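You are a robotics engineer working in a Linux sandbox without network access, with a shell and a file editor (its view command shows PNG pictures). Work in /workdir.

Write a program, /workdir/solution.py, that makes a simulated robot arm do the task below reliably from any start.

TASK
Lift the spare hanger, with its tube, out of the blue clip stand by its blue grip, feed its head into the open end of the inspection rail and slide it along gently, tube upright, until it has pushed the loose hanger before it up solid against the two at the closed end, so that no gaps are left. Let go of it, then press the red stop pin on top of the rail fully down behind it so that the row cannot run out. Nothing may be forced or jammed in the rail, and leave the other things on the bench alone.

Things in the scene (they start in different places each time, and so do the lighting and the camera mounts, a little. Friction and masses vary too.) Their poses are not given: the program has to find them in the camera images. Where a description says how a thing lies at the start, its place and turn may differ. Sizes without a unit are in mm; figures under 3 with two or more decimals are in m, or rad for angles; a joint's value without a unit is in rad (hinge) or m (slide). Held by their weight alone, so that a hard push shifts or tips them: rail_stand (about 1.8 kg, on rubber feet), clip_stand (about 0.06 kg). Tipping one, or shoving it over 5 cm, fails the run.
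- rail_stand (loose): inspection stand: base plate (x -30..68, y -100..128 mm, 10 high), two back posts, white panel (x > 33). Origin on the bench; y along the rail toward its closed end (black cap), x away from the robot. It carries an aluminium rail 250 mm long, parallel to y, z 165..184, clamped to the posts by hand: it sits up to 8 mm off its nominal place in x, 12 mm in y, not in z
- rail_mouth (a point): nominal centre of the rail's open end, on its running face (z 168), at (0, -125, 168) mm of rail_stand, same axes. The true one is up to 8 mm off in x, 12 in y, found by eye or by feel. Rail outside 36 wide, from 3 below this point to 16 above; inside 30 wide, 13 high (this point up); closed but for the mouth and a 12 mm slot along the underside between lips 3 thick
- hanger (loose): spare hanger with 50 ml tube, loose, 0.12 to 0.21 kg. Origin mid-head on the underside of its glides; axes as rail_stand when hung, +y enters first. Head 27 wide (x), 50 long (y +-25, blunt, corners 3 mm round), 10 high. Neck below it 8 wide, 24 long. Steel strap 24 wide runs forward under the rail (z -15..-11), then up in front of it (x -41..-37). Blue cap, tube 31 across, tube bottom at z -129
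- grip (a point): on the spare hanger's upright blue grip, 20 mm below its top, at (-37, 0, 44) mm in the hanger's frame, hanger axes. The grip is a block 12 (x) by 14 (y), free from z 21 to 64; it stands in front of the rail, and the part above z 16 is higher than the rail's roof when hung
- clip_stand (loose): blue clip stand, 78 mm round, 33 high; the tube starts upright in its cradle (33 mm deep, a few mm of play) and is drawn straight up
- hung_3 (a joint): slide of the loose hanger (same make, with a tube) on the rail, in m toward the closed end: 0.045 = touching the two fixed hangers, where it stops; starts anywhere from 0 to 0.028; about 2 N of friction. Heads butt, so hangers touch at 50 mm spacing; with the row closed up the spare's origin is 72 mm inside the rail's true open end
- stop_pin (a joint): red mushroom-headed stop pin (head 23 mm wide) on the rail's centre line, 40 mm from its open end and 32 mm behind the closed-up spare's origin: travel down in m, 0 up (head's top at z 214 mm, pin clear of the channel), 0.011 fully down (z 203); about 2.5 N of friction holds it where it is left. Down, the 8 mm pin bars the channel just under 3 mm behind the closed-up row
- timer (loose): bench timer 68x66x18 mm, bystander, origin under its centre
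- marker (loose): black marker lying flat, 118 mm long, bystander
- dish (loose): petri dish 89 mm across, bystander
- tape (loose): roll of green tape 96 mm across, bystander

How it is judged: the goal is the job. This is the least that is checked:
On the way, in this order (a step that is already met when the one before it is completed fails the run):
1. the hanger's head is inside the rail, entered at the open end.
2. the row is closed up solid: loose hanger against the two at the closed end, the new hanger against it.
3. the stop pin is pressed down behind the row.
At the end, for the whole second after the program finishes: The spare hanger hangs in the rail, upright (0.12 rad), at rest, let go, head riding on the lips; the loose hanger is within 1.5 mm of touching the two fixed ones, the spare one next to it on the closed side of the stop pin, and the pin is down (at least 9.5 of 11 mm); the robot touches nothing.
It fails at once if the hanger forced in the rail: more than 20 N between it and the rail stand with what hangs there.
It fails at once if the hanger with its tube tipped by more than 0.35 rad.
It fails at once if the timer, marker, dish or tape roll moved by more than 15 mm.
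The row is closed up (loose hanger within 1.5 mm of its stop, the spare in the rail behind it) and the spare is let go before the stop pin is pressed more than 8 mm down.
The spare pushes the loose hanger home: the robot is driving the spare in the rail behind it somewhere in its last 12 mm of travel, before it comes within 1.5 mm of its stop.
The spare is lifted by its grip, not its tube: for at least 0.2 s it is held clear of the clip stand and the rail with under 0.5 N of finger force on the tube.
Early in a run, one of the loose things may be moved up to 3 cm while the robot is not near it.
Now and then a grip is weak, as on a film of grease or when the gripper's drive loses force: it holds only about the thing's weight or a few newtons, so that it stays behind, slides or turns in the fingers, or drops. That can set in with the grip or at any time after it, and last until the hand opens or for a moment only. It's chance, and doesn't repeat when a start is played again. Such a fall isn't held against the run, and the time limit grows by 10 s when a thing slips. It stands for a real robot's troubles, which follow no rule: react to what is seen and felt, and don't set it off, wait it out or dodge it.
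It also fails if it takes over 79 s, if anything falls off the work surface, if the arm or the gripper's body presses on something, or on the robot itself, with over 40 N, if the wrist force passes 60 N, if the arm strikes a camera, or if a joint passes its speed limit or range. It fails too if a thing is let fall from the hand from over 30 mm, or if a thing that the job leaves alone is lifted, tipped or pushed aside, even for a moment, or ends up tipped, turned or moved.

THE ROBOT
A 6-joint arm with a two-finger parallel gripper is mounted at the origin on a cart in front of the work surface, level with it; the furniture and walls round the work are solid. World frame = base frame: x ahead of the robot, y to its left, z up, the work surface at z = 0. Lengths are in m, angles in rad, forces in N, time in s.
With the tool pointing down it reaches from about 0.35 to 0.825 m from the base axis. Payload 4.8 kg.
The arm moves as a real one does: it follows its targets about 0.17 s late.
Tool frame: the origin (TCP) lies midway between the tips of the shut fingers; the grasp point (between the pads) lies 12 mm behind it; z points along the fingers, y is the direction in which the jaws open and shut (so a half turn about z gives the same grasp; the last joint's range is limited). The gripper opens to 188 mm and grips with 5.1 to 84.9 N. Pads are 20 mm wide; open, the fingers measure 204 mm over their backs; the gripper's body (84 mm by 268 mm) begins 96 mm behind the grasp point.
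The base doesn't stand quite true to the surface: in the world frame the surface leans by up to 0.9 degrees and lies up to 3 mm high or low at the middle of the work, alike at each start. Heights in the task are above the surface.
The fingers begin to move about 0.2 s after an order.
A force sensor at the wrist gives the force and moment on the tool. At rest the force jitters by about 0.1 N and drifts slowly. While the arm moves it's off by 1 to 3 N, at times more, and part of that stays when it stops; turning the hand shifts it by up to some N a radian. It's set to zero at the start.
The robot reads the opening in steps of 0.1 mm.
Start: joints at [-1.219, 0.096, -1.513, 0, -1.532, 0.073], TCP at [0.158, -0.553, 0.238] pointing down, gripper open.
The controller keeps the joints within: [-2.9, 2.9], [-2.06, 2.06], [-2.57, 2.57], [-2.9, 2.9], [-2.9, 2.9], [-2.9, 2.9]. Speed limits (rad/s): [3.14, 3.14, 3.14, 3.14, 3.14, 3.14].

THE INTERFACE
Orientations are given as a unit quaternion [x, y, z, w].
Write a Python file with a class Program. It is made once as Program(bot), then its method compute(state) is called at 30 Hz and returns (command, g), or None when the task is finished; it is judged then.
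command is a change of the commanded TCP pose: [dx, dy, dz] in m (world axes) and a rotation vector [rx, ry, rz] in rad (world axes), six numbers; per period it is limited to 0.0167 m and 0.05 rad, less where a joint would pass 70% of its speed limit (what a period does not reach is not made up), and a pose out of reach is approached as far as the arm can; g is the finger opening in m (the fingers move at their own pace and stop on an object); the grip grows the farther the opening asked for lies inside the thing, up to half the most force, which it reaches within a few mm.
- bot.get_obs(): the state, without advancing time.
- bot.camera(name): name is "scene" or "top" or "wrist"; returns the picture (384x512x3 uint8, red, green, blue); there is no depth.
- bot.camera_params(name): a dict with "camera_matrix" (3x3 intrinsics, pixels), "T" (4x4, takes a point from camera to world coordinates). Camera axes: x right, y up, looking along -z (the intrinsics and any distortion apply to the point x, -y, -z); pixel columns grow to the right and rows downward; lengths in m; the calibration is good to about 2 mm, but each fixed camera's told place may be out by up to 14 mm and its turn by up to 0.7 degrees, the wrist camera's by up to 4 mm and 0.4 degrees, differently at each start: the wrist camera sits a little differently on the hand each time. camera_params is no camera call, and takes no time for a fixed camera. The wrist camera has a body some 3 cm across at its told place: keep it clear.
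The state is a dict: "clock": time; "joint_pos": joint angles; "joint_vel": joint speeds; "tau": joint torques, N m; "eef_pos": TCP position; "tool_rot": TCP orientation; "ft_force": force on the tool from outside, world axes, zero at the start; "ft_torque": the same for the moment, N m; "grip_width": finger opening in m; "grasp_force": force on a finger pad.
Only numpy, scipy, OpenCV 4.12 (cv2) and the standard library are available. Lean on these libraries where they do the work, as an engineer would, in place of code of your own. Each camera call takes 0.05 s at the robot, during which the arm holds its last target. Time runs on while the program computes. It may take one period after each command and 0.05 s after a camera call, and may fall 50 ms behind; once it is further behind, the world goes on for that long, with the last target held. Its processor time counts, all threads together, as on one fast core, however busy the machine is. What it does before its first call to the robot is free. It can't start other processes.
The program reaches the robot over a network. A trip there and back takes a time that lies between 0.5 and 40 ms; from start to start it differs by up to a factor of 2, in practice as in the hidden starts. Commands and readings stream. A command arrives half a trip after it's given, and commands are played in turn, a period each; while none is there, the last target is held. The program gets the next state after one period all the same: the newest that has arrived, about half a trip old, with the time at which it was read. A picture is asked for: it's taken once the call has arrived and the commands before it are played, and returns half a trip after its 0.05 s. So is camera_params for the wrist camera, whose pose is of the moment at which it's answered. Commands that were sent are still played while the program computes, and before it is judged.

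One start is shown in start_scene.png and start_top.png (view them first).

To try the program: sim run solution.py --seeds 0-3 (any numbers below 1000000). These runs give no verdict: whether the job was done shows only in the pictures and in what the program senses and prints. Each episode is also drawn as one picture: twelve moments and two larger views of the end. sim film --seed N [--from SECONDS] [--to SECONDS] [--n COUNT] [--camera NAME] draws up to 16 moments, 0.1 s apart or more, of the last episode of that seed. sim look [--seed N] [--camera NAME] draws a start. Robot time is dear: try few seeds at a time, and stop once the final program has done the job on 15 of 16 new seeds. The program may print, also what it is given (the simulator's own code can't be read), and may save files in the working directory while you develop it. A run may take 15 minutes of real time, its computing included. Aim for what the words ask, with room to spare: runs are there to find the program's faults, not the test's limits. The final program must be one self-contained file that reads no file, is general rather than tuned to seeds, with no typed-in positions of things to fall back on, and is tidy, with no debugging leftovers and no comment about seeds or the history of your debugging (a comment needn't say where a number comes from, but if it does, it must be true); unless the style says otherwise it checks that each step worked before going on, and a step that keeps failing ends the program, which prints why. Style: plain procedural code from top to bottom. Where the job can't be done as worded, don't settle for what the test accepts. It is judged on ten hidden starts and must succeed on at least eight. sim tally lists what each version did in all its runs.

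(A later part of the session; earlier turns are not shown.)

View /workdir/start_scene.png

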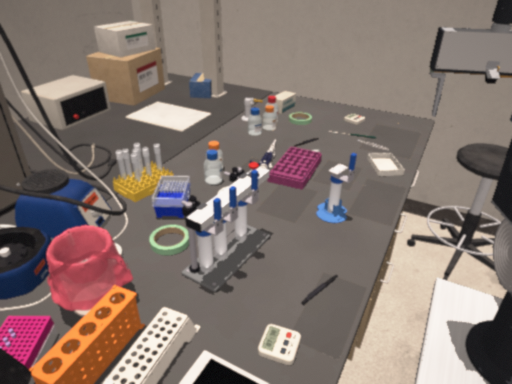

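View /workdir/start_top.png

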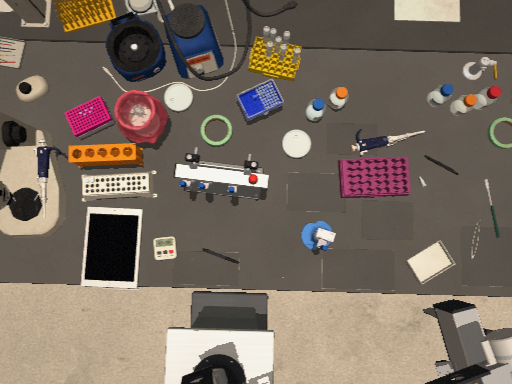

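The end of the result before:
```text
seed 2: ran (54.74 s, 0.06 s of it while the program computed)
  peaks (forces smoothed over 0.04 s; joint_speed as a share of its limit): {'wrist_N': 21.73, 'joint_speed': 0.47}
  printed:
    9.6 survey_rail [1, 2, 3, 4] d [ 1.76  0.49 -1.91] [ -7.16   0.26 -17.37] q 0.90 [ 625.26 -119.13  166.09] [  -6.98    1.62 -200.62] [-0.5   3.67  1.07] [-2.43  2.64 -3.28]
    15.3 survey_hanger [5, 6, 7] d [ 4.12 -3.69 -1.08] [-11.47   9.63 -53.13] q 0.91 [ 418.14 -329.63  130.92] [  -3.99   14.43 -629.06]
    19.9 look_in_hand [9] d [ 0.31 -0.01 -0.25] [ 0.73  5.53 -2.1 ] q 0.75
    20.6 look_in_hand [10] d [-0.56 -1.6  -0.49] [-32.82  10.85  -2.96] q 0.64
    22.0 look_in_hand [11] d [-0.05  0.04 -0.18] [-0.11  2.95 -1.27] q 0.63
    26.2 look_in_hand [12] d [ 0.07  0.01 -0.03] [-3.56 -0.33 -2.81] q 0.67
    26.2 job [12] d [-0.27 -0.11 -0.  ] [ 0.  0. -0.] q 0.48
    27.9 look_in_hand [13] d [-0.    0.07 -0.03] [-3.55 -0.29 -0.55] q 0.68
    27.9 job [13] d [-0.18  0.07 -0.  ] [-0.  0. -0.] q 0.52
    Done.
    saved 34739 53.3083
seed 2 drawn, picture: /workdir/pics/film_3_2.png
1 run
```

```bash
cd /workdir; python3 dev/show.py 34739 pics; cp m.png m1.png; python3 dev/show.py 34739 pics 9 10 13 15;  python3 dev/show.py 34739 log 18.8 21 2; python3 dev/show.py 34739 log 21 42 6;python3 dev/show.py 34739 log 46.5 51 3
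```

View /workdir/m1.png

View /workdir/m.png

```text
18.82 [-194.63 -231.37   -8.73] [-0.33  0.56 -0.2 ] [ 2. -1. -1.] F [0.03 0.18 0.18] g 36.0 0.0 grasp/settle
18.89 [-194.65 -231.34   -8.91] [-0.35  0.6  -0.38] [ 2. -0. -1.] F [-0.03  0.11  0.22] g 36.0 0.0 grasp/settle
18.96 [-194.68 -231.34   -9.06] [-0.38  0.59 -0.53] [ 2.  0. -1.] F [-0.05  0.26  0.26] g 36.0 0.0 grasp/settle
19.02 [-194.7  -231.34   -9.16] [-0.4   0.59 -0.63] [ 2.  0. -1.] F [-0.2   0.06  0.12] g 36.0 0.0 grasp/settle
19.09 [-194.69 -231.31   -9.21] [-0.39  0.62 -0.69] [ 2.  0. -1.] F [-0.13 -0.06  0.13] g 36.0 0.0 grasp/settle
19.16 [-194.82 -231.6    -9.24] [-0.52  0.33 -0.72] [ 1.  1. -1.] F [-0.31  0.19  0.29] g 36.0 0.0 grasp/settle
19.23 [-194.91 -231.89   -9.21] [-0.61  0.04 -0.68] [ 1.  1. -0.] F [-0.07  0.15  0.26] g 36.0 0.0 grasp/settle
19.29 [-195.   -232.11   -9.2 ] [-0.7  -0.18 -0.67] [ 0.  1. -0.] F [-0.07 -0.01  0.16] g 36.0 0.0 grasp/settle
19.36 [-195.06 -232.25   -9.18] [-0.76 -0.32 -0.65] [-0.  2. -0.] F [-0.07  0.11 -0.02] g 36.0 0.0 grasp/set_fingers/wait
19.43 [-195.08 -232.33   -9.16] [-0.78 -0.4  -0.64] [-1.  2. -0.] F [-0.02  0.04 -0.05] g 36.0 0.0 grasp/set_fingers/wait
19.49 [-195.11 -232.39   -9.15] [-0.81 -0.46 -0.62] [-1.  2. -0.] F [-0.07  0.1  -0.05] g 36.0 0.0 grasp/set_fingers/wait
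19.56 [-195.12 -232.42   -9.14] [-0.82 -0.49 -0.62] [-1.  2.  0.] F [-0.11  0.13 -0.28] g 36.0 0.0 grasp/set_fingers/wait
19.62 [-194.81 -232.55   -8.76] [-0.51 -0.61 -0.23] [-1.  1.  0.] F [-0.11 -0.15 -0.08] g 33.3 0.0 grasp/set_fingers/wait
19.69 [-194.53 -232.67   -8.43] [-0.23 -0.74  0.1 ] [-1.  1. -0.] F [-0.22 -0.2  -0.06] g 21.0 0.0 grasp/set_fingers/wait
19.76 [-194.37 -232.71   -8.24] [-0.07 -0.78  0.28] [-1.  0. -0.] F [ 0.16 -0.12 -0.29] g 11.8 42.5 grasp/set_fingers/wait
19.82 [-194.39 -232.7    -8.26] [-0.09 -0.77  0.27] [-1.  0. -0.] F [ 0.08 -0.06 -0.86] g 11.8 42.4 grasp/set_fingers/wait
20.01 [-194.28 -232.65   -8.16] [ 0.01 -0.72  0.36] [-1.  0. -0.] F [-0.15 -0.47 -1.57] g 11.9 16.9 move
20.07 [-194.17 -232.46   -8.07] [ 0.13 -0.52  0.45] [-1.  0.  0.] F [-0.05 -0.21 -1.52] g 11.9 16.3 move
20.14 [-194.1  -232.32   -7.91] [ 0.2  -0.39  0.62] [-1.  0.  1.] F [-0.02  0.05 -1.76] g 11.9 16.3 move
20.21 [-194.02 -232.27   -7.15] [ 0.28 -0.34  1.37] [-1.  1.  1.] F [-0.18  0.21 -2.19] g 11.9 16.3 move
20.27 [-193.89 -232.32   -5.22] [ 0.4  -0.39  3.31] [-1.  1.  1.] F [ 0.04  0.12 -2.11] g 11.9 16.3 move
20.34 [-193.92 -232.5    -2.71] [ 0.39 -0.48 -6.18] [-1.  2.  1.] F [ 0.26 -0.74 -1.96] g 11.8 42.5 wait
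20.41 [-193.84 -232.51   -0.6 ] [ 0.46 -0.5  -4.07] [-1.  3.  1.] F [ 0.12 -0.36 -1.77] g 11.8 42.5 wait
20.48 [-193.92 -232.49    0.92] [ 0.38 -0.47 -2.56] [-1.  3.  1.] F [ 0.09  0.08 -1.63] g 11.8 42.5 wait
20.54 [-193.85 -232.53    2.06] [ 0.45 -0.51 -1.42] [-1.  2.  1.] F [ 0.06 -0.31 -2.18] g 11.8 42.5 wait
20.61 [-193.88 -232.52    2.74] [ 0.42 -0.5  -0.73] [-1.  2.  1.] F [ 0.    0.04 -1.88] g 11.8 42.5 move
20.79 [-193.83 -232.55    3.77] [ 0.47 -0.53  0.29] [-2.  0.  1.] F [-0.08 -0.03 -2.01] g 11.8 42.5 move
20.86 [-193.82 -232.55    3.94] [ 0.48 -0.54  0.47] [-2.  0.  1.] F [-0.08 -0.48 -2.1 ] g 11.8 42.5 move
20.93 [-193.84 -232.55    4.11] [ 0.46 -0.53  0.64] [-2. -0.  1.] F [-0.13 -0.25 -1.94] g 11.8 42.5 move
20.99 [-193.86 -232.55    4.57] [ 0.44 -0.53  1.09] [-2. -0.  1.] F [-0.05 -0.28 -2.3 ] g 11.8 42.5 move
21.02 [-193.88 -232.54    4.97] [ 0.42 -0.52  1.5 ] [-2.  0.  1.] F [-0.02  0.38 -1.92] g 11.8 42.5 move
21.23 [-193.83 -232.61   11.97] [ 0.47 -0.6   8.49] [-2. -0.  1.] F [-1.36  0.18 -1.98] g 11.8 42.5 move
21.43 [-193.65 -232.8    25.07] [ 0.65 -0.78 21.59] [-2. -1.  1.] F [ 0.06 -0.12 -1.66] g 11.8 42.5 move
21.62 [-193.59 -232.92   36.93] [ 0.71 -0.9  33.45] [-3. -1.  1.] F [-0.62 -0.07 -1.57] g 11.8 42.5 move
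21.82 [-193.75 -232.88   41.57] [ 0.56 -0.59  0.1 ] [-2. -1.  1.] F [ 0.22 -0.59 -1.71] g 11.8 42.5 wait
22.14 [-193.82 -232.88   42.18] [ 0.49 -0.59  0.71] [-2. -0.  1.] F [ 0.06 -0.52 -1.89] g 11.8 42.5 move
22.34 [-193.77 -232.9    42.26] [ 0.53 -0.61  0.79] [-2. -0.  1.] F [ 0.24 -0.51 -1.85] g 11.8 42.5 move
22.54 [-192.39 -231.3    42.92] [1.91 0.99 1.45] [-3. -2.  5.] F [-0.13 -1.02 -2.09] g 11.8 42.5 move
22.74 [-186.74 -224.5    44.53] [7.57 7.79 3.06] [-3. -5. 22.] F [-0.49 -1.08 -1.2 ] g 11.8 42.5 move
22.94 [-175.29 -210.88   43.06] [19.02 21.41  1.59] [ 1. -5. 54.] F [-0.3  -0.84 -2.41] g 11.8 42.5 move
23.14 [-157.72 -191.07   42.29] [36.58 41.22  0.82] [  5.  -9. 101.] F [-0.35 -1.19 -0.45] g 11.8 42.5 move
23.34 [-136.07 -166.26   41.93] [58.24 66.03  0.45] [  9. -15. 160.] F [ 0.31 -0.59 -1.44] g 11.8 42.5 move
23.54 [-112.32 -138.88   41.74] [81.99 93.41  0.26] [ 13. -21. 226.] F [ 0.11  0.31 -1.65] g 11.8 42.5 move
23.74 [ -88.92 -111.82   41.57] [105.39 120.47   0.09] [ 17. -27. 290.] F [ 0.95  0.55 -1.26] g 11.8 42.5 move
23.94 [-68.28 -87.85  41.42] [126.03 144.44  -0.05] [ 21. -32. 347.] F [-0.17 -1.41 -2.03] g 11.8 42.5 move
24.14 [-52.3  -68.67  41.31] [142.01 163.62  -0.16] [ 24. -36. 392.] F [ 0.93  0.74 -1.15] g 11.8 42.5 move
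24.34 [-42.   -54.44  41.27] [152.31 177.85  -0.21] [ 26. -39. 425.] F [-0.5  -0.72 -1.69] g 11.8 42.5 move
24.54 [-37.5  -50.68  41.25] [-0.51 -0.37  0.75] [-2. -1.  1.] F [ 0.19 -0.4  -1.35] g 11.8 42.5 move
24.74 [-36.55 -50.58  41.11] [ 0.44 -0.27  0.62] [-2. -1.  2.] F [-0.4  -0.74 -1.86] g 11.8 42.5 move
24.94 [-34.4  -47.87  37.74] [ 2.6  -7.56  7.74] [-2. -7. -3.] F [ 0.13  0.51 -2.46] g 11.8 42.5 settle/wait
25.14 [-35.72 -42.12  32.15] [ 1.28 -1.81  2.15] [-1. -3. -0.] F [ 0.19  0.56 -2.18] g 11.8 42.5 settle/wait
25.34 [-36.1  -40.04  31.14] [0.89 0.27 1.14] [-1. -2.  2.] F [-0.   -0.33 -2.34] g 11.8 42.5 settle
25.54 [-36.63 -40.08  30.42] [0.37 0.23 0.42] [-1. -1.  2.] F [-0.26 -0.35 -1.74] g 11.8 42.5 settle
25.74 [-36.95 -39.68  29.97] [ 0.05  0.63 -0.03] [-0. -0.  1.] F [-0.1  -0.4  -1.67] g 11.8 42.5 settle
25.94 [-37.03 -39.48  29.84] [-0.04  0.83 -0.15] [0. 0. 1.] F [ 0.03 -0.25 -1.8 ] g 11.8 42.5 settle
26.14 [-37.09 -40.66  29.84] [-0.09 -0.35 -0.16] [ 0.  0. -1.] F [ 0.   -0.39 -1.91] g 11.8 42.5 settle
26.46 [-37.15 -41.42  29.82] [-0.15 -1.11 -0.18] [ 0.  0. -2.] F [-0.04 -0.6  -1.93] g 11.8 42.5 move
26.66 [-37.13 -40.48  29.77] [-0.07 -9.95 -0.27] [ -2.   0. -10.] F [-0.01 -0.55 -1.78] g 11.8 42.5 settle/wait
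26.86 [-37.08 -33.19  29.41] [-0.03 -2.66 -0.63] [ 0.  1. -4.] F [-0.16 -0.51 -1.8 ] g 11.8 42.5 settle/wait
27.06 [-36.98 -29.    29.38] [ 0.07  1.53 -0.66] [0. 1. 2.] F [-0.04  0.69 -1.81] g 11.8 42.5 settle
27.26 [-37.02 -29.52  29.33] [ 0.04  1.01 -0.71] [0. 1. 1.] F [-0.2  -0.32 -1.84] g 11.8 42.5 settle
27.46 [-37.03 -30.18  29.35] [ 0.02  0.35 -0.69] [0. 1. 0.] F [-0.18 -0.66 -2.01] g 11.8 42.5 settle
27.66 [-37.03 -31.86  29.78] [ 0.03 -1.33 -0.26] [ 0.  0. -3.] F [ 0.09 -0.65 -1.68] g 11.8 42.5 settle
27.86 [-37.01 -32.19  30.75] [ 0.04 -1.66  0.71] [ 0. -1. -3.] F [-0.1  -0.13 -1.77] g 11.8 42.5 settle
28.18 [-37.35 -32.19  30.9 ] [-0.29 -2.5   0.86] [ 0. -1. -3.] F [ 0.13 -0.08 -1.84] g 11.8 42.5 feel
28.38 [-37.36 -32.21  30.89] [-0.31 -3.51  0.85] [ 0. -1. -3.] F [ 0.17 -0.27 -1.7 ] g 11.8 42.5 feel
28.57 [-37.28 -30.62  30.95] [-0.22 -2.92  0.91] [-1. -1. -0.] F [ 0.27 -0.35 -1.78] g 11.8 42.5 feel
28.77 [-37.21 -29.06  30.96] [-0.15 -2.36  0.92] [-1. -1.  1.] F [ 0.2  -0.21 -1.76] g 11.8 42.5 feel
28.98 [-37.18 -27.91  30.96] [-0.12 -2.21  0.92] [-1. -1.  1.] F [ 0.38 -0.12 -1.65] g 11.8 42.5 feel
29.18 [-37.14 -26.95  30.99] [-0.08 -2.25  0.95] [-1. -1.  1.] F [ 0.16 -0.48 -1.6 ] g 11.8 42.5 feel
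29.38 [-37.1  -26.01  30.97] [-0.05 -2.31  0.93] [-1. -1.  0.] F [-0.21 -0.33 -1.43] g 11.8 42.5 feel
29.57 [-36.92 -25.07  29.76] [ 0.14 -2.38 -0.28] [-1.  0.  0.] F [-0.04 -0.48 -1.77] g 11.8 42.5 feel
29.77 [-36.97 -24.14  29.18] [ 0.08 -2.44 -0.86] [-1.  1.  0.] F [-0.34 -0.38 -1.78] g 11.8 42.5 feel
29.98 [-36.97 -23.15  29.14] [ 0.09 -2.46 -0.9 ] [-1.  1.  0.] F [-0.43 -0.81 -1.6 ] g 11.8 42.5 feel
30.18 [-36.98 -22.21  29.08] [ 0.07 -2.51 -0.96] [-0.  1.  0.] F [-0.25 -0.25 -1.75] g 11.8 42.5 feel
30.38 [-36.99 -21.24  29.06] [ 0.07 -2.55 -0.98] [-0.  1.  0.] F [-0.09 -0.49 -1.76] g 11.8 42.5 feel
30.57 [-36.99 -20.27  29.05] [ 0.06 -2.58 -0.99] [-0.  1.  0.] F [-0.04 -0.57 -1.83] g 11.8 42.5 feel
30.77 [-37.01 -19.15  28.99] [ 0.05 -2.46 -1.05] [ 0.  1. -1.] F [-0.18 -0.85 -1.52] g 11.8 42.5 feel
30.98 [-36.95 -18.91  29.61] [ 0.11 -3.22 -0.43] [ 0.  0. -2.] F [-0.09 -0.73 -1.68] g 11.8 42.5 feel
31.29 [-36.87 -16.56  30.89] [ 0.19 -3.53  0.85] [ 1. -2. -0.] F [ 0.09 -0.6  -1.62] g 11.8 42.5 feel
31.49 [-37.14 -14.16  30.61] [-0.08 -4.13  0.57] [ 1. -1.  0.] F [ 0.08 -0.29 -1.9 ] g 11.8 42.5 feel
31.69 [-37.13 -11.02  30.63] [-0.07 -3.99  0.59] [ 1. -1.  0.] F [-0.22 -0.36 -1.7 ] g 11.8 42.5 feel
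31.89 [-37.17  -7.87  30.59] [-0.12 -3.85  0.55] [ 1. -1.  0.] F [-0.08  0.05 -1.82] g 11.8 42.5 feel
32.09 [-37.18  -5.22  30.62] [-0.13 -4.19  0.58] [ 0. -0.  0.] F [-0.24 -0.65 -1.66] g 11.8 42.5 feel
32.29 [-37.23  -2.44  30.62] [-0.17 -4.42  0.58] [-1. -0.  0.] F [ 0.15 -0.26 -1.24] g 11.8 42.5 feel
32.49 [-37.05   0.48  30.61] [ 0.   -4.49  0.57] [-1. -1.  0.] F [-0.33 -0.68 -0.94] g 11.8 42.4 feel
32.69 [-36.89   3.44  30.58] [ 0.17 -4.54  0.54] [-1. -1.  0.] F [-0.23 -0.68 -0.85] g 11.8 42.4 feel
32.89 [-36.88   6.39  30.58] [ 0.18 -4.59  0.54] [-1. -1.  0.] F [-0.46 -0.49 -0.91] g 11.8 42.4 feel
33.09 [-36.89   9.34  30.63] [ 0.16 -4.63  0.59] [-1. -1.  0.] F [-0.52 -0.43 -0.62] g 11.8 42.4 feel
33.29 [-36.82   9.88  30.47] [ 0.23 -7.1   0.43] [-1. -1. -4.] F [-0.62 -0.71  2.23] g 11.8 42.5 feel
33.49 [-36.64  10.37  30.37] [ 0.42 -9.6   0.33] [-8. -1. -2.] F [-1.41 -3.22  5.54] g 11.8 42.5 feel
33.69 [-36.41  13.04  30.6 ] [ 0.64 -9.93  0.56] [-9. -1. -1.] F [-1.3  -4.15  8.27] g 11.8 42.5 feel
33.89 [-36.44  15.64  30.66] [  0.62 -10.33   0.62] [-8. -1.  1.] F [-1.15 -3.41  8.79] g 11.8 42.5 feel
34.09 [-36.46  18.42  30.66] [  0.6  -10.56   0.62] [-6. -2.  1.] F [-0.42 -3.09  9.52] g 11.8 42.5 feel
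34.29 [-36.49  21.29  30.65] [  0.57 -10.68   0.61] [-4. -2.  0.] F [-0.13 -3.57  9.95] g 11.8 42.5 feel
34.49 [-36.52  24.21  30.66] [  0.54 -10.77   0.62] [-3. -2.  0.] F [-0.13 -3.35  9.65] g 11.8 42.5 feel
34.69 [-36.56  27.19  30.66] [  0.49 -10.78   0.62] [-2. -2.  0.] F [-0.27 -3.32  9.59] g 11.8 42.5 feel
34.89 [-36.61  29.71  30.49] [  0.45 -11.26   0.45] [-2. -2. -0.] F [-0.6  -4.52 12.97] g 11.8 42.5 feel
35.09 [-36.63  32.32  30.44] [  0.43 -11.65   0.4 ] [-2. -2. -0.] F [-0.46 -4.79 14.09] g 11.8 42.6 feel
35.29 [-36.65  34.95  30.38] [  0.41 -12.03   0.34] [-2. -2. -1.] F [-0.42 -5.05 15.66] g 11.8 42.6 feel
35.49 [-36.64  37.54  30.41] [  0.41 -12.43   0.37] [-2. -2. -1.] F [-0.52 -5.65 15.62] g 11.8 42.6 feel
35.69 [-36.68  39.8   30.43] [  0.37 -13.18   0.39] [-2. -1. -1.] F [-0.14 -6.59 15.6 ] g 11.8 42.6 feel
35.89 [-36.67  42.46  30.42] [  0.39 -13.52   0.38] [-2. -1. -1.] F [-0.1  -6.45 16.17] g 11.8 42.6 feel
36.09 [-36.68  45.2   30.42] [  0.37 -13.77   0.38] [-2. -1. -1.] F [-0.68 -6.45 16.19] g 11.8 42.6 feel
36.29 [-36.68  48.05  30.45] [  0.38 -13.92   0.41] [-2. -1. -1.] F [-0.65 -6.68 16.62] g 11.8 42.6 feel
36.49 [-36.7   50.99  30.45] [  0.35 -13.58   0.41] [-1. -1. -0.] F [-0.71 -7.18 16.98] g 11.8 42.6 feel
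36.69 [-36.69  53.67  30.45] [  0.36 -11.5    0.41] [-1. -1. -0.] F [-0.51 -6.86 17.53] g 11.8 42.6 feel
36.89 [-36.7   54.74  30.42] [  0.36 -11.03   0.38] [-0. -1. -0.] F [-0.1  -7.   17.56] g 11.8 42.6 feel
37.09 [-36.69  55.36  30.43] [  0.36 -11.02   0.39] [ 0. -1. -0.] F [ 0.14 -6.58 17.96] g 11.8 42.6 feel
37.29 [-36.71  55.94  30.4 ] [  0.35 -11.03   0.36] [-0. -1. -0.] F [-0.01 -6.6  18.26] g 11.8 42.6 feel
37.49 [-36.79  56.62  30.35] [  0.26 -10.95   0.31] [ 0. -1.  0.] F [-0.28 -6.56 18.4 ] g 11.8 42.6 feel
37.69 [-36.83  57.2   30.33] [  0.22 -10.98   0.29] [ 0. -1. -0.] F [-0.36 -6.91 19.02] g 11.8 42.6 feel
37.89 [-36.86  57.76  30.28] [  0.19 -11.01   0.24] [ 0. -1. -0.] F [-0.14 -7.07 19.63] g 11.8 42.7 feel
38.09 [-36.83  58.37  30.31] [  0.22 -11.01   0.27] [ 0. -1. -0.] F [-0.39 -7.01 19.16] g 11.8 42.7 feel
38.29 [-36.82  59.    30.31] [  0.23 -10.97   0.27] [ 0. -1. -0.] F [-0.68 -7.18 19.11] g 11.8 42.7 feel
38.49 [-36.87  59.64  30.28] [  0.19 -10.93   0.24] [ 0. -1. -0.] F [-0.4  -7.26 19.23] g 11.8 42.7 feel
38.69 [-36.86  60.21  30.29] [  0.19 -10.96   0.25] [ 0. -1. -0.] F [-0.41 -7.11 19.5 ] g 11.8 42.7 feel
38.89 [-36.86  60.83  30.3 ] [  0.19 -10.94   0.26] [ 0. -1. -0.] F [-0.41 -7.04 19.66] g 11.8 42.7 feel
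39.09 [-36.86  61.47  30.29] [  0.2  -10.9    0.25] [ 0. -1. -0.] F [-0.21 -6.77 19.68] g 11.8 42.7 feel
39.29 [-36.87  62.05  30.29] [  0.19 -10.93   0.25] [ 0. -1. -0.] F [-0.34 -7.27 19.87] g 11.8 42.7 feel
39.49 [-36.86  62.58  30.28] [ 0.19 -9.98  0.24] [ 0. -1. -0.] F [-0.38 -6.99 20.  ] g 11.8 42.7 wait
39.69 [-36.88  62.63  30.27] [ 0.18 -9.93  0.23] [ 0. -1. -0.] F [-0.38 -6.95 20.05] g 11.8 42.7 move
40.01 [-36.88  62.63  30.26] [ 0.18 -9.63  1.72] [ 0. -0. -0.] F [-0.34 -7.01 19.95] g 11.8 42.7 set_fingers/wait
40.21 [-36.81  62.63  30.28] [ 0.25 -9.64  1.74] [ 0. -1. -0.] F [-1.23 -7.31 20.4 ] g 11.8 42.7 set_fingers/wait
40.41 [-41.03  75.44  23.98] [-3.97  3.17 -4.56] [17. 11. 11.] F [0.12 1.85 0.7 ] g 23.4 0.0 set_fingers/wait
40.61 [-41.01  73.8   23.53] [-3.96  1.54 -5.01] [17. 12.  8.] F [-0.53 -0.39 -0.38] g 24.0 0.0 move
40.81 [-40.99  73.81  23.56] [-3.93  1.55 -4.98] [17. 12.  8.] F [-0.6  -0.06 -0.18] g 24.0 0.0 move
41.01 [-42.47  73.18  29.38] [-5.42  0.91  0.84] [14. 19.  5.] F [ 0.33 -0.13 -0.51] g 24.0 0.0 move
41.21 [-40.78  71.77  55.1 ] [-3.73 -0.49 26.56] [ 0. 22. -0.] F [ 0.03 -0.96  1.4 ] g 24.0 0.0 move
41.41 [-40.14  71.25  77.9 ] [ -3.14  -0.75 -12.1 ] [23.  8.  4.] F [-0.91 -0.26  0.88] g 24.0 0.0 picture_from/move
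41.61 [-40.44  71.23  84.51] [-3.44 -0.77 -5.49] [18. 11.  3.] F [ 0.13 -0.41 -0.15] g 24.0 0.0 picture_from/move
41.81 [-39.93  77.05  85.25] [-2.93  5.05 -4.75] [16. 12. -3.] F [-0.13 -2.94 -0.97] g 54.1 0.0 picture_from/move
46.51 [-3.2  39.19 49.71] [-3.2  -0.81 -4.29] [17. 11.  3.] F [-0.11 -0.09 -0.03] g 0.4 0.0 settle
46.61 [-2.94 38.77 49.75] [-2.94 -1.23 -4.25] [16. 10. -0.] F [-0.09 -0.59 -0.37] g 0.4 0.0 settle
46.71 [-2.52 38.05 50.04] [-2.52 -1.95 -3.96] [11.  9. -1.] F [-0.21 -0.46 -0.11] g 0.4 0.0 settle
46.81 [-2.24 38.48 50.29] [-2.24 -1.52 -3.71] [ 6.  8. -1.] F [-0.31 -0.36 -0.  ] g 0.4 0.0 settle
46.91 [-2.06 39.19 50.54] [-2.06 -0.81 -3.46] [ 2.  7. -0.] F [-0.13 -0.35 -0.27] g 0.4 0.0 settle
47.01 [-1.14 39.92 51.93] [-1.14 -0.08 -2.07] [-0.  4.  1.] F [ 0.59 -0.05  0.1 ] g 0.4 0.0 settle
47.11 [-0.05 40.48 53.23] [-0.05  0.48 -0.77] [-1.  1.  1.] F [-0.19 -0.02 -0.58] g 0.4 0.0 settle
47.21 [ 0.64 40.73 54.13] [0.64 0.73 0.13] [-2. -1.  1.] F [-0.34 -0.16 -0.54] g 0.4 0.0 settle
47.31 [ 0.96 40.76 54.54] [0.96 0.76 0.78] [-2. -2.  1.] F [-0.04 -0.25 -0.23] g 0.4 0.0 feel
47.41 [ 1.01 40.76 54.61] [1.01 0.76 1.54] [-2. -2.  1.] F [-0.06 -0.56 -0.25] g 0.4 0.0 feel
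47.51 [ 0.93 40.76 55.38] [0.93 0.76 3.02] [-2. -3.  1.] F [-0.47 -0.35  0.12] g 0.4 0.0 feel
47.61 [ 1.23 40.8  55.94] [1.23 0.8  4.27] [-2. -4.  1.] F [-0.41 -0.31 -0.06] g 0.4 0.0 feel
47.71 [ 1.66 40.86 56.28] [1.66 0.86 5.31] [-1. -6.  1.] F [-0.04 -0.28  0.02] g 0.4 0.0 feel
47.81 [ 1.99 40.92 56.41] [1.99 0.92 6.14] [-1. -7.  1.] F [-0.14 -0.34 -0.05] g 0.4 0.0 feel
47.91 [ 1.67 40.89 55.63] [1.67 0.89 6.07] [-1. -6.  2.] F [-0.04  0.22 -0.03] g 0.4 0.0 feel
48.01 [ 0.87 40.67 54.41] [0.87 0.67 5.55] [-1. -4.  2.] F [ 0.21 -0.34 -0.02] g 0.4 0.0 feel
48.11 [ 0.27 40.34 53.35] [0.27 0.34 5.18] [-0. -3.  1.] F [ 0.43 -0.42 -0.  ] g 0.4 0.0 feel
48.21 [-0.06 39.91 52.53] [-0.06 -0.09  5.06] [ 0. -2. -0.] F [-0.11 -0.06 -0.33] g 0.4 0.0 feel
48.31 [-0.23 39.6  51.88] [-0.23 -0.4   5.12] [ 1. -1. -1.] F [ 0.14 -0.02 -0.15] g 0.4 0.0 feel
48.41 [-0.3  39.47 51.33] [-0.3  -0.53  5.27] [ 1. -1. -1.] F [ 0.42 -0.07  0.02] g 0.4 0.0 feel
48.51 [-0.31 39.46 50.79] [-0.31 -0.54  5.43] [ 1. -1. -1.] F [ 0.19 -0.24  0.17] g 0.4 0.0 feel
48.61 [-0.3  39.47 50.32] [-0.3  -0.53  5.66] [ 1. -1. -1.] F [ 0.29 -0.12 -0.21] g 0.4 0.0 feel
48.71 [-0.24 39.48 49.85] [-0.24 -0.52  5.88] [ 1. -1. -1.] F [ 0.19 -0.04 -0.09] g 0.4 0.0 feel
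48.81 [-0.22 39.48 49.35] [-0.22 -0.52  6.08] [ 1. -1. -1.] F [ 0.14 -0.24  0.3 ] g 0.4 0.0 feel
48.91 [-0.26 39.49 47.83] [-0.26 -0.51  5.26] [ 1.  0. -1.] F [-0.04  0.23 -0.11] g 0.4 0.0 feel
49.01 [-0.23 39.51 46.62] [-0.23 -0.49  4.75] [ 1.  1. -1.] F [-0.2   0.12  0.28] g 0.4 0.0 feel
49.11 [-0.2  39.53 45.57] [-0.2  -0.47  4.41] [ 1.  2. -1.] F [-0.16  0.29 -0.05] g 0.4 0.0 feel
49.21 [-0.2  39.49 45.33] [-0.2  -0.51  4.86] [ 0.  2. -1.] F [-0.32  0.13  2.31] g 0.4 1.1 feel
49.31 [-0.18 39.51 44.6 ] [-0.18 -0.49  4.84] [ 1.  1. -1.] F [-0.17  0.4   2.15] g 0.4 1.1 feel
49.41 [-0.15 39.52 43.8 ] [-0.15 -0.48  4.74] [ 1.  1. -1.] F [-0.28 -0.12  1.97] g 0.4 1.1 feel
49.51 [-0.16 39.52 42.6 ] [-0.16 -0.48  4.23] [ 0.  2. -1.] F [-0.17 -0.38  1.6 ] g 0.4 1.1 feel
49.61 [-0.15 39.54 41.66] [-0.15 -0.46  3.99] [ 0.  2. -1.] F [-0.46  0.1   2.37] g 0.4 1.1 feel
49.71 [-0.15 39.64 40.94] [-0.15 -0.36  3.97] [ 0.  2. -1.] F [-0.42 -0.62  2.23] g 0.4 1.1 feel
49.81 [-0.13 39.57 40.19] [-0.13 -0.43  3.92] [ 0.  1. -1.] F [-0.88 -0.17  2.09] g 0.4 1.1 feel
49.91 [-0.1  39.56 39.7 ] [-0.1  -0.44  4.13] [ 0.  1. -1.] F [-1.44 -0.39  3.86] g 0.4 1.9 feel
50.01 [-0.05 39.57 39.46] [-0.05 -0.43  4.6 ] [-1.  1. -0.] F [-1.89 -0.93  6.37] g 0.4 3.1 feel
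50.11 [-0.02 39.58 39.07] [-0.02 -0.42  4.9 ] [-1.  0.  0.] F [-2.25 -1.21  7.25] g 0.4 3.7 feel
50.21 [-0.02 39.58 38.64] [-0.02 -0.42  3.75] [-2.  0.  1.] F [-2.6  -1.31  8.56] g 0.4 4.2 feel
50.31 [ 0.03 39.57 38.33] [ 0.03 -0.43  3.44] [-2. -0.  1.] F [-3.07 -1.04  9.97] g 0.4 4.9 wait
50.41 [ 0.02 39.57 38.3 ] [ 0.02 -0.43  3.41] [-2. -0.  1.] F [-2.99 -1.13  9.91] g 0.4 4.9 wait
50.51 [ 0.01 39.58 38.32] [ 0.01 -0.42  3.43] [-2. -0.  1.] F [-2.89 -1.13  9.97] g 0.4 4.9 wait
50.61 [ 0.03 39.59 38.33] [ 0.03 -0.41  3.44] [-2. -0.  1.] F [-2.93 -1.2   9.92] g 0.4 4.9 move
50.71 [ 0.02 39.58 38.32] [ 0.02 -0.42  3.43] [-2. -0.  0.] F [-2.9  -1.08  9.83] g 0.4 4.9 move
50.81 [ 0.01 39.57 38.33] [ 0.01 -0.43  3.44] [-2. -0.  0.] F [-2.45 -1.08  9.73] g 0.4 4.8 move
50.91 [-0.44 39.85 39.41] [-0.44 -0.15  4.52] [-1.  2.  0.] F [ 0.16  0.59 -1.59] g 0.4 0.0 move
```

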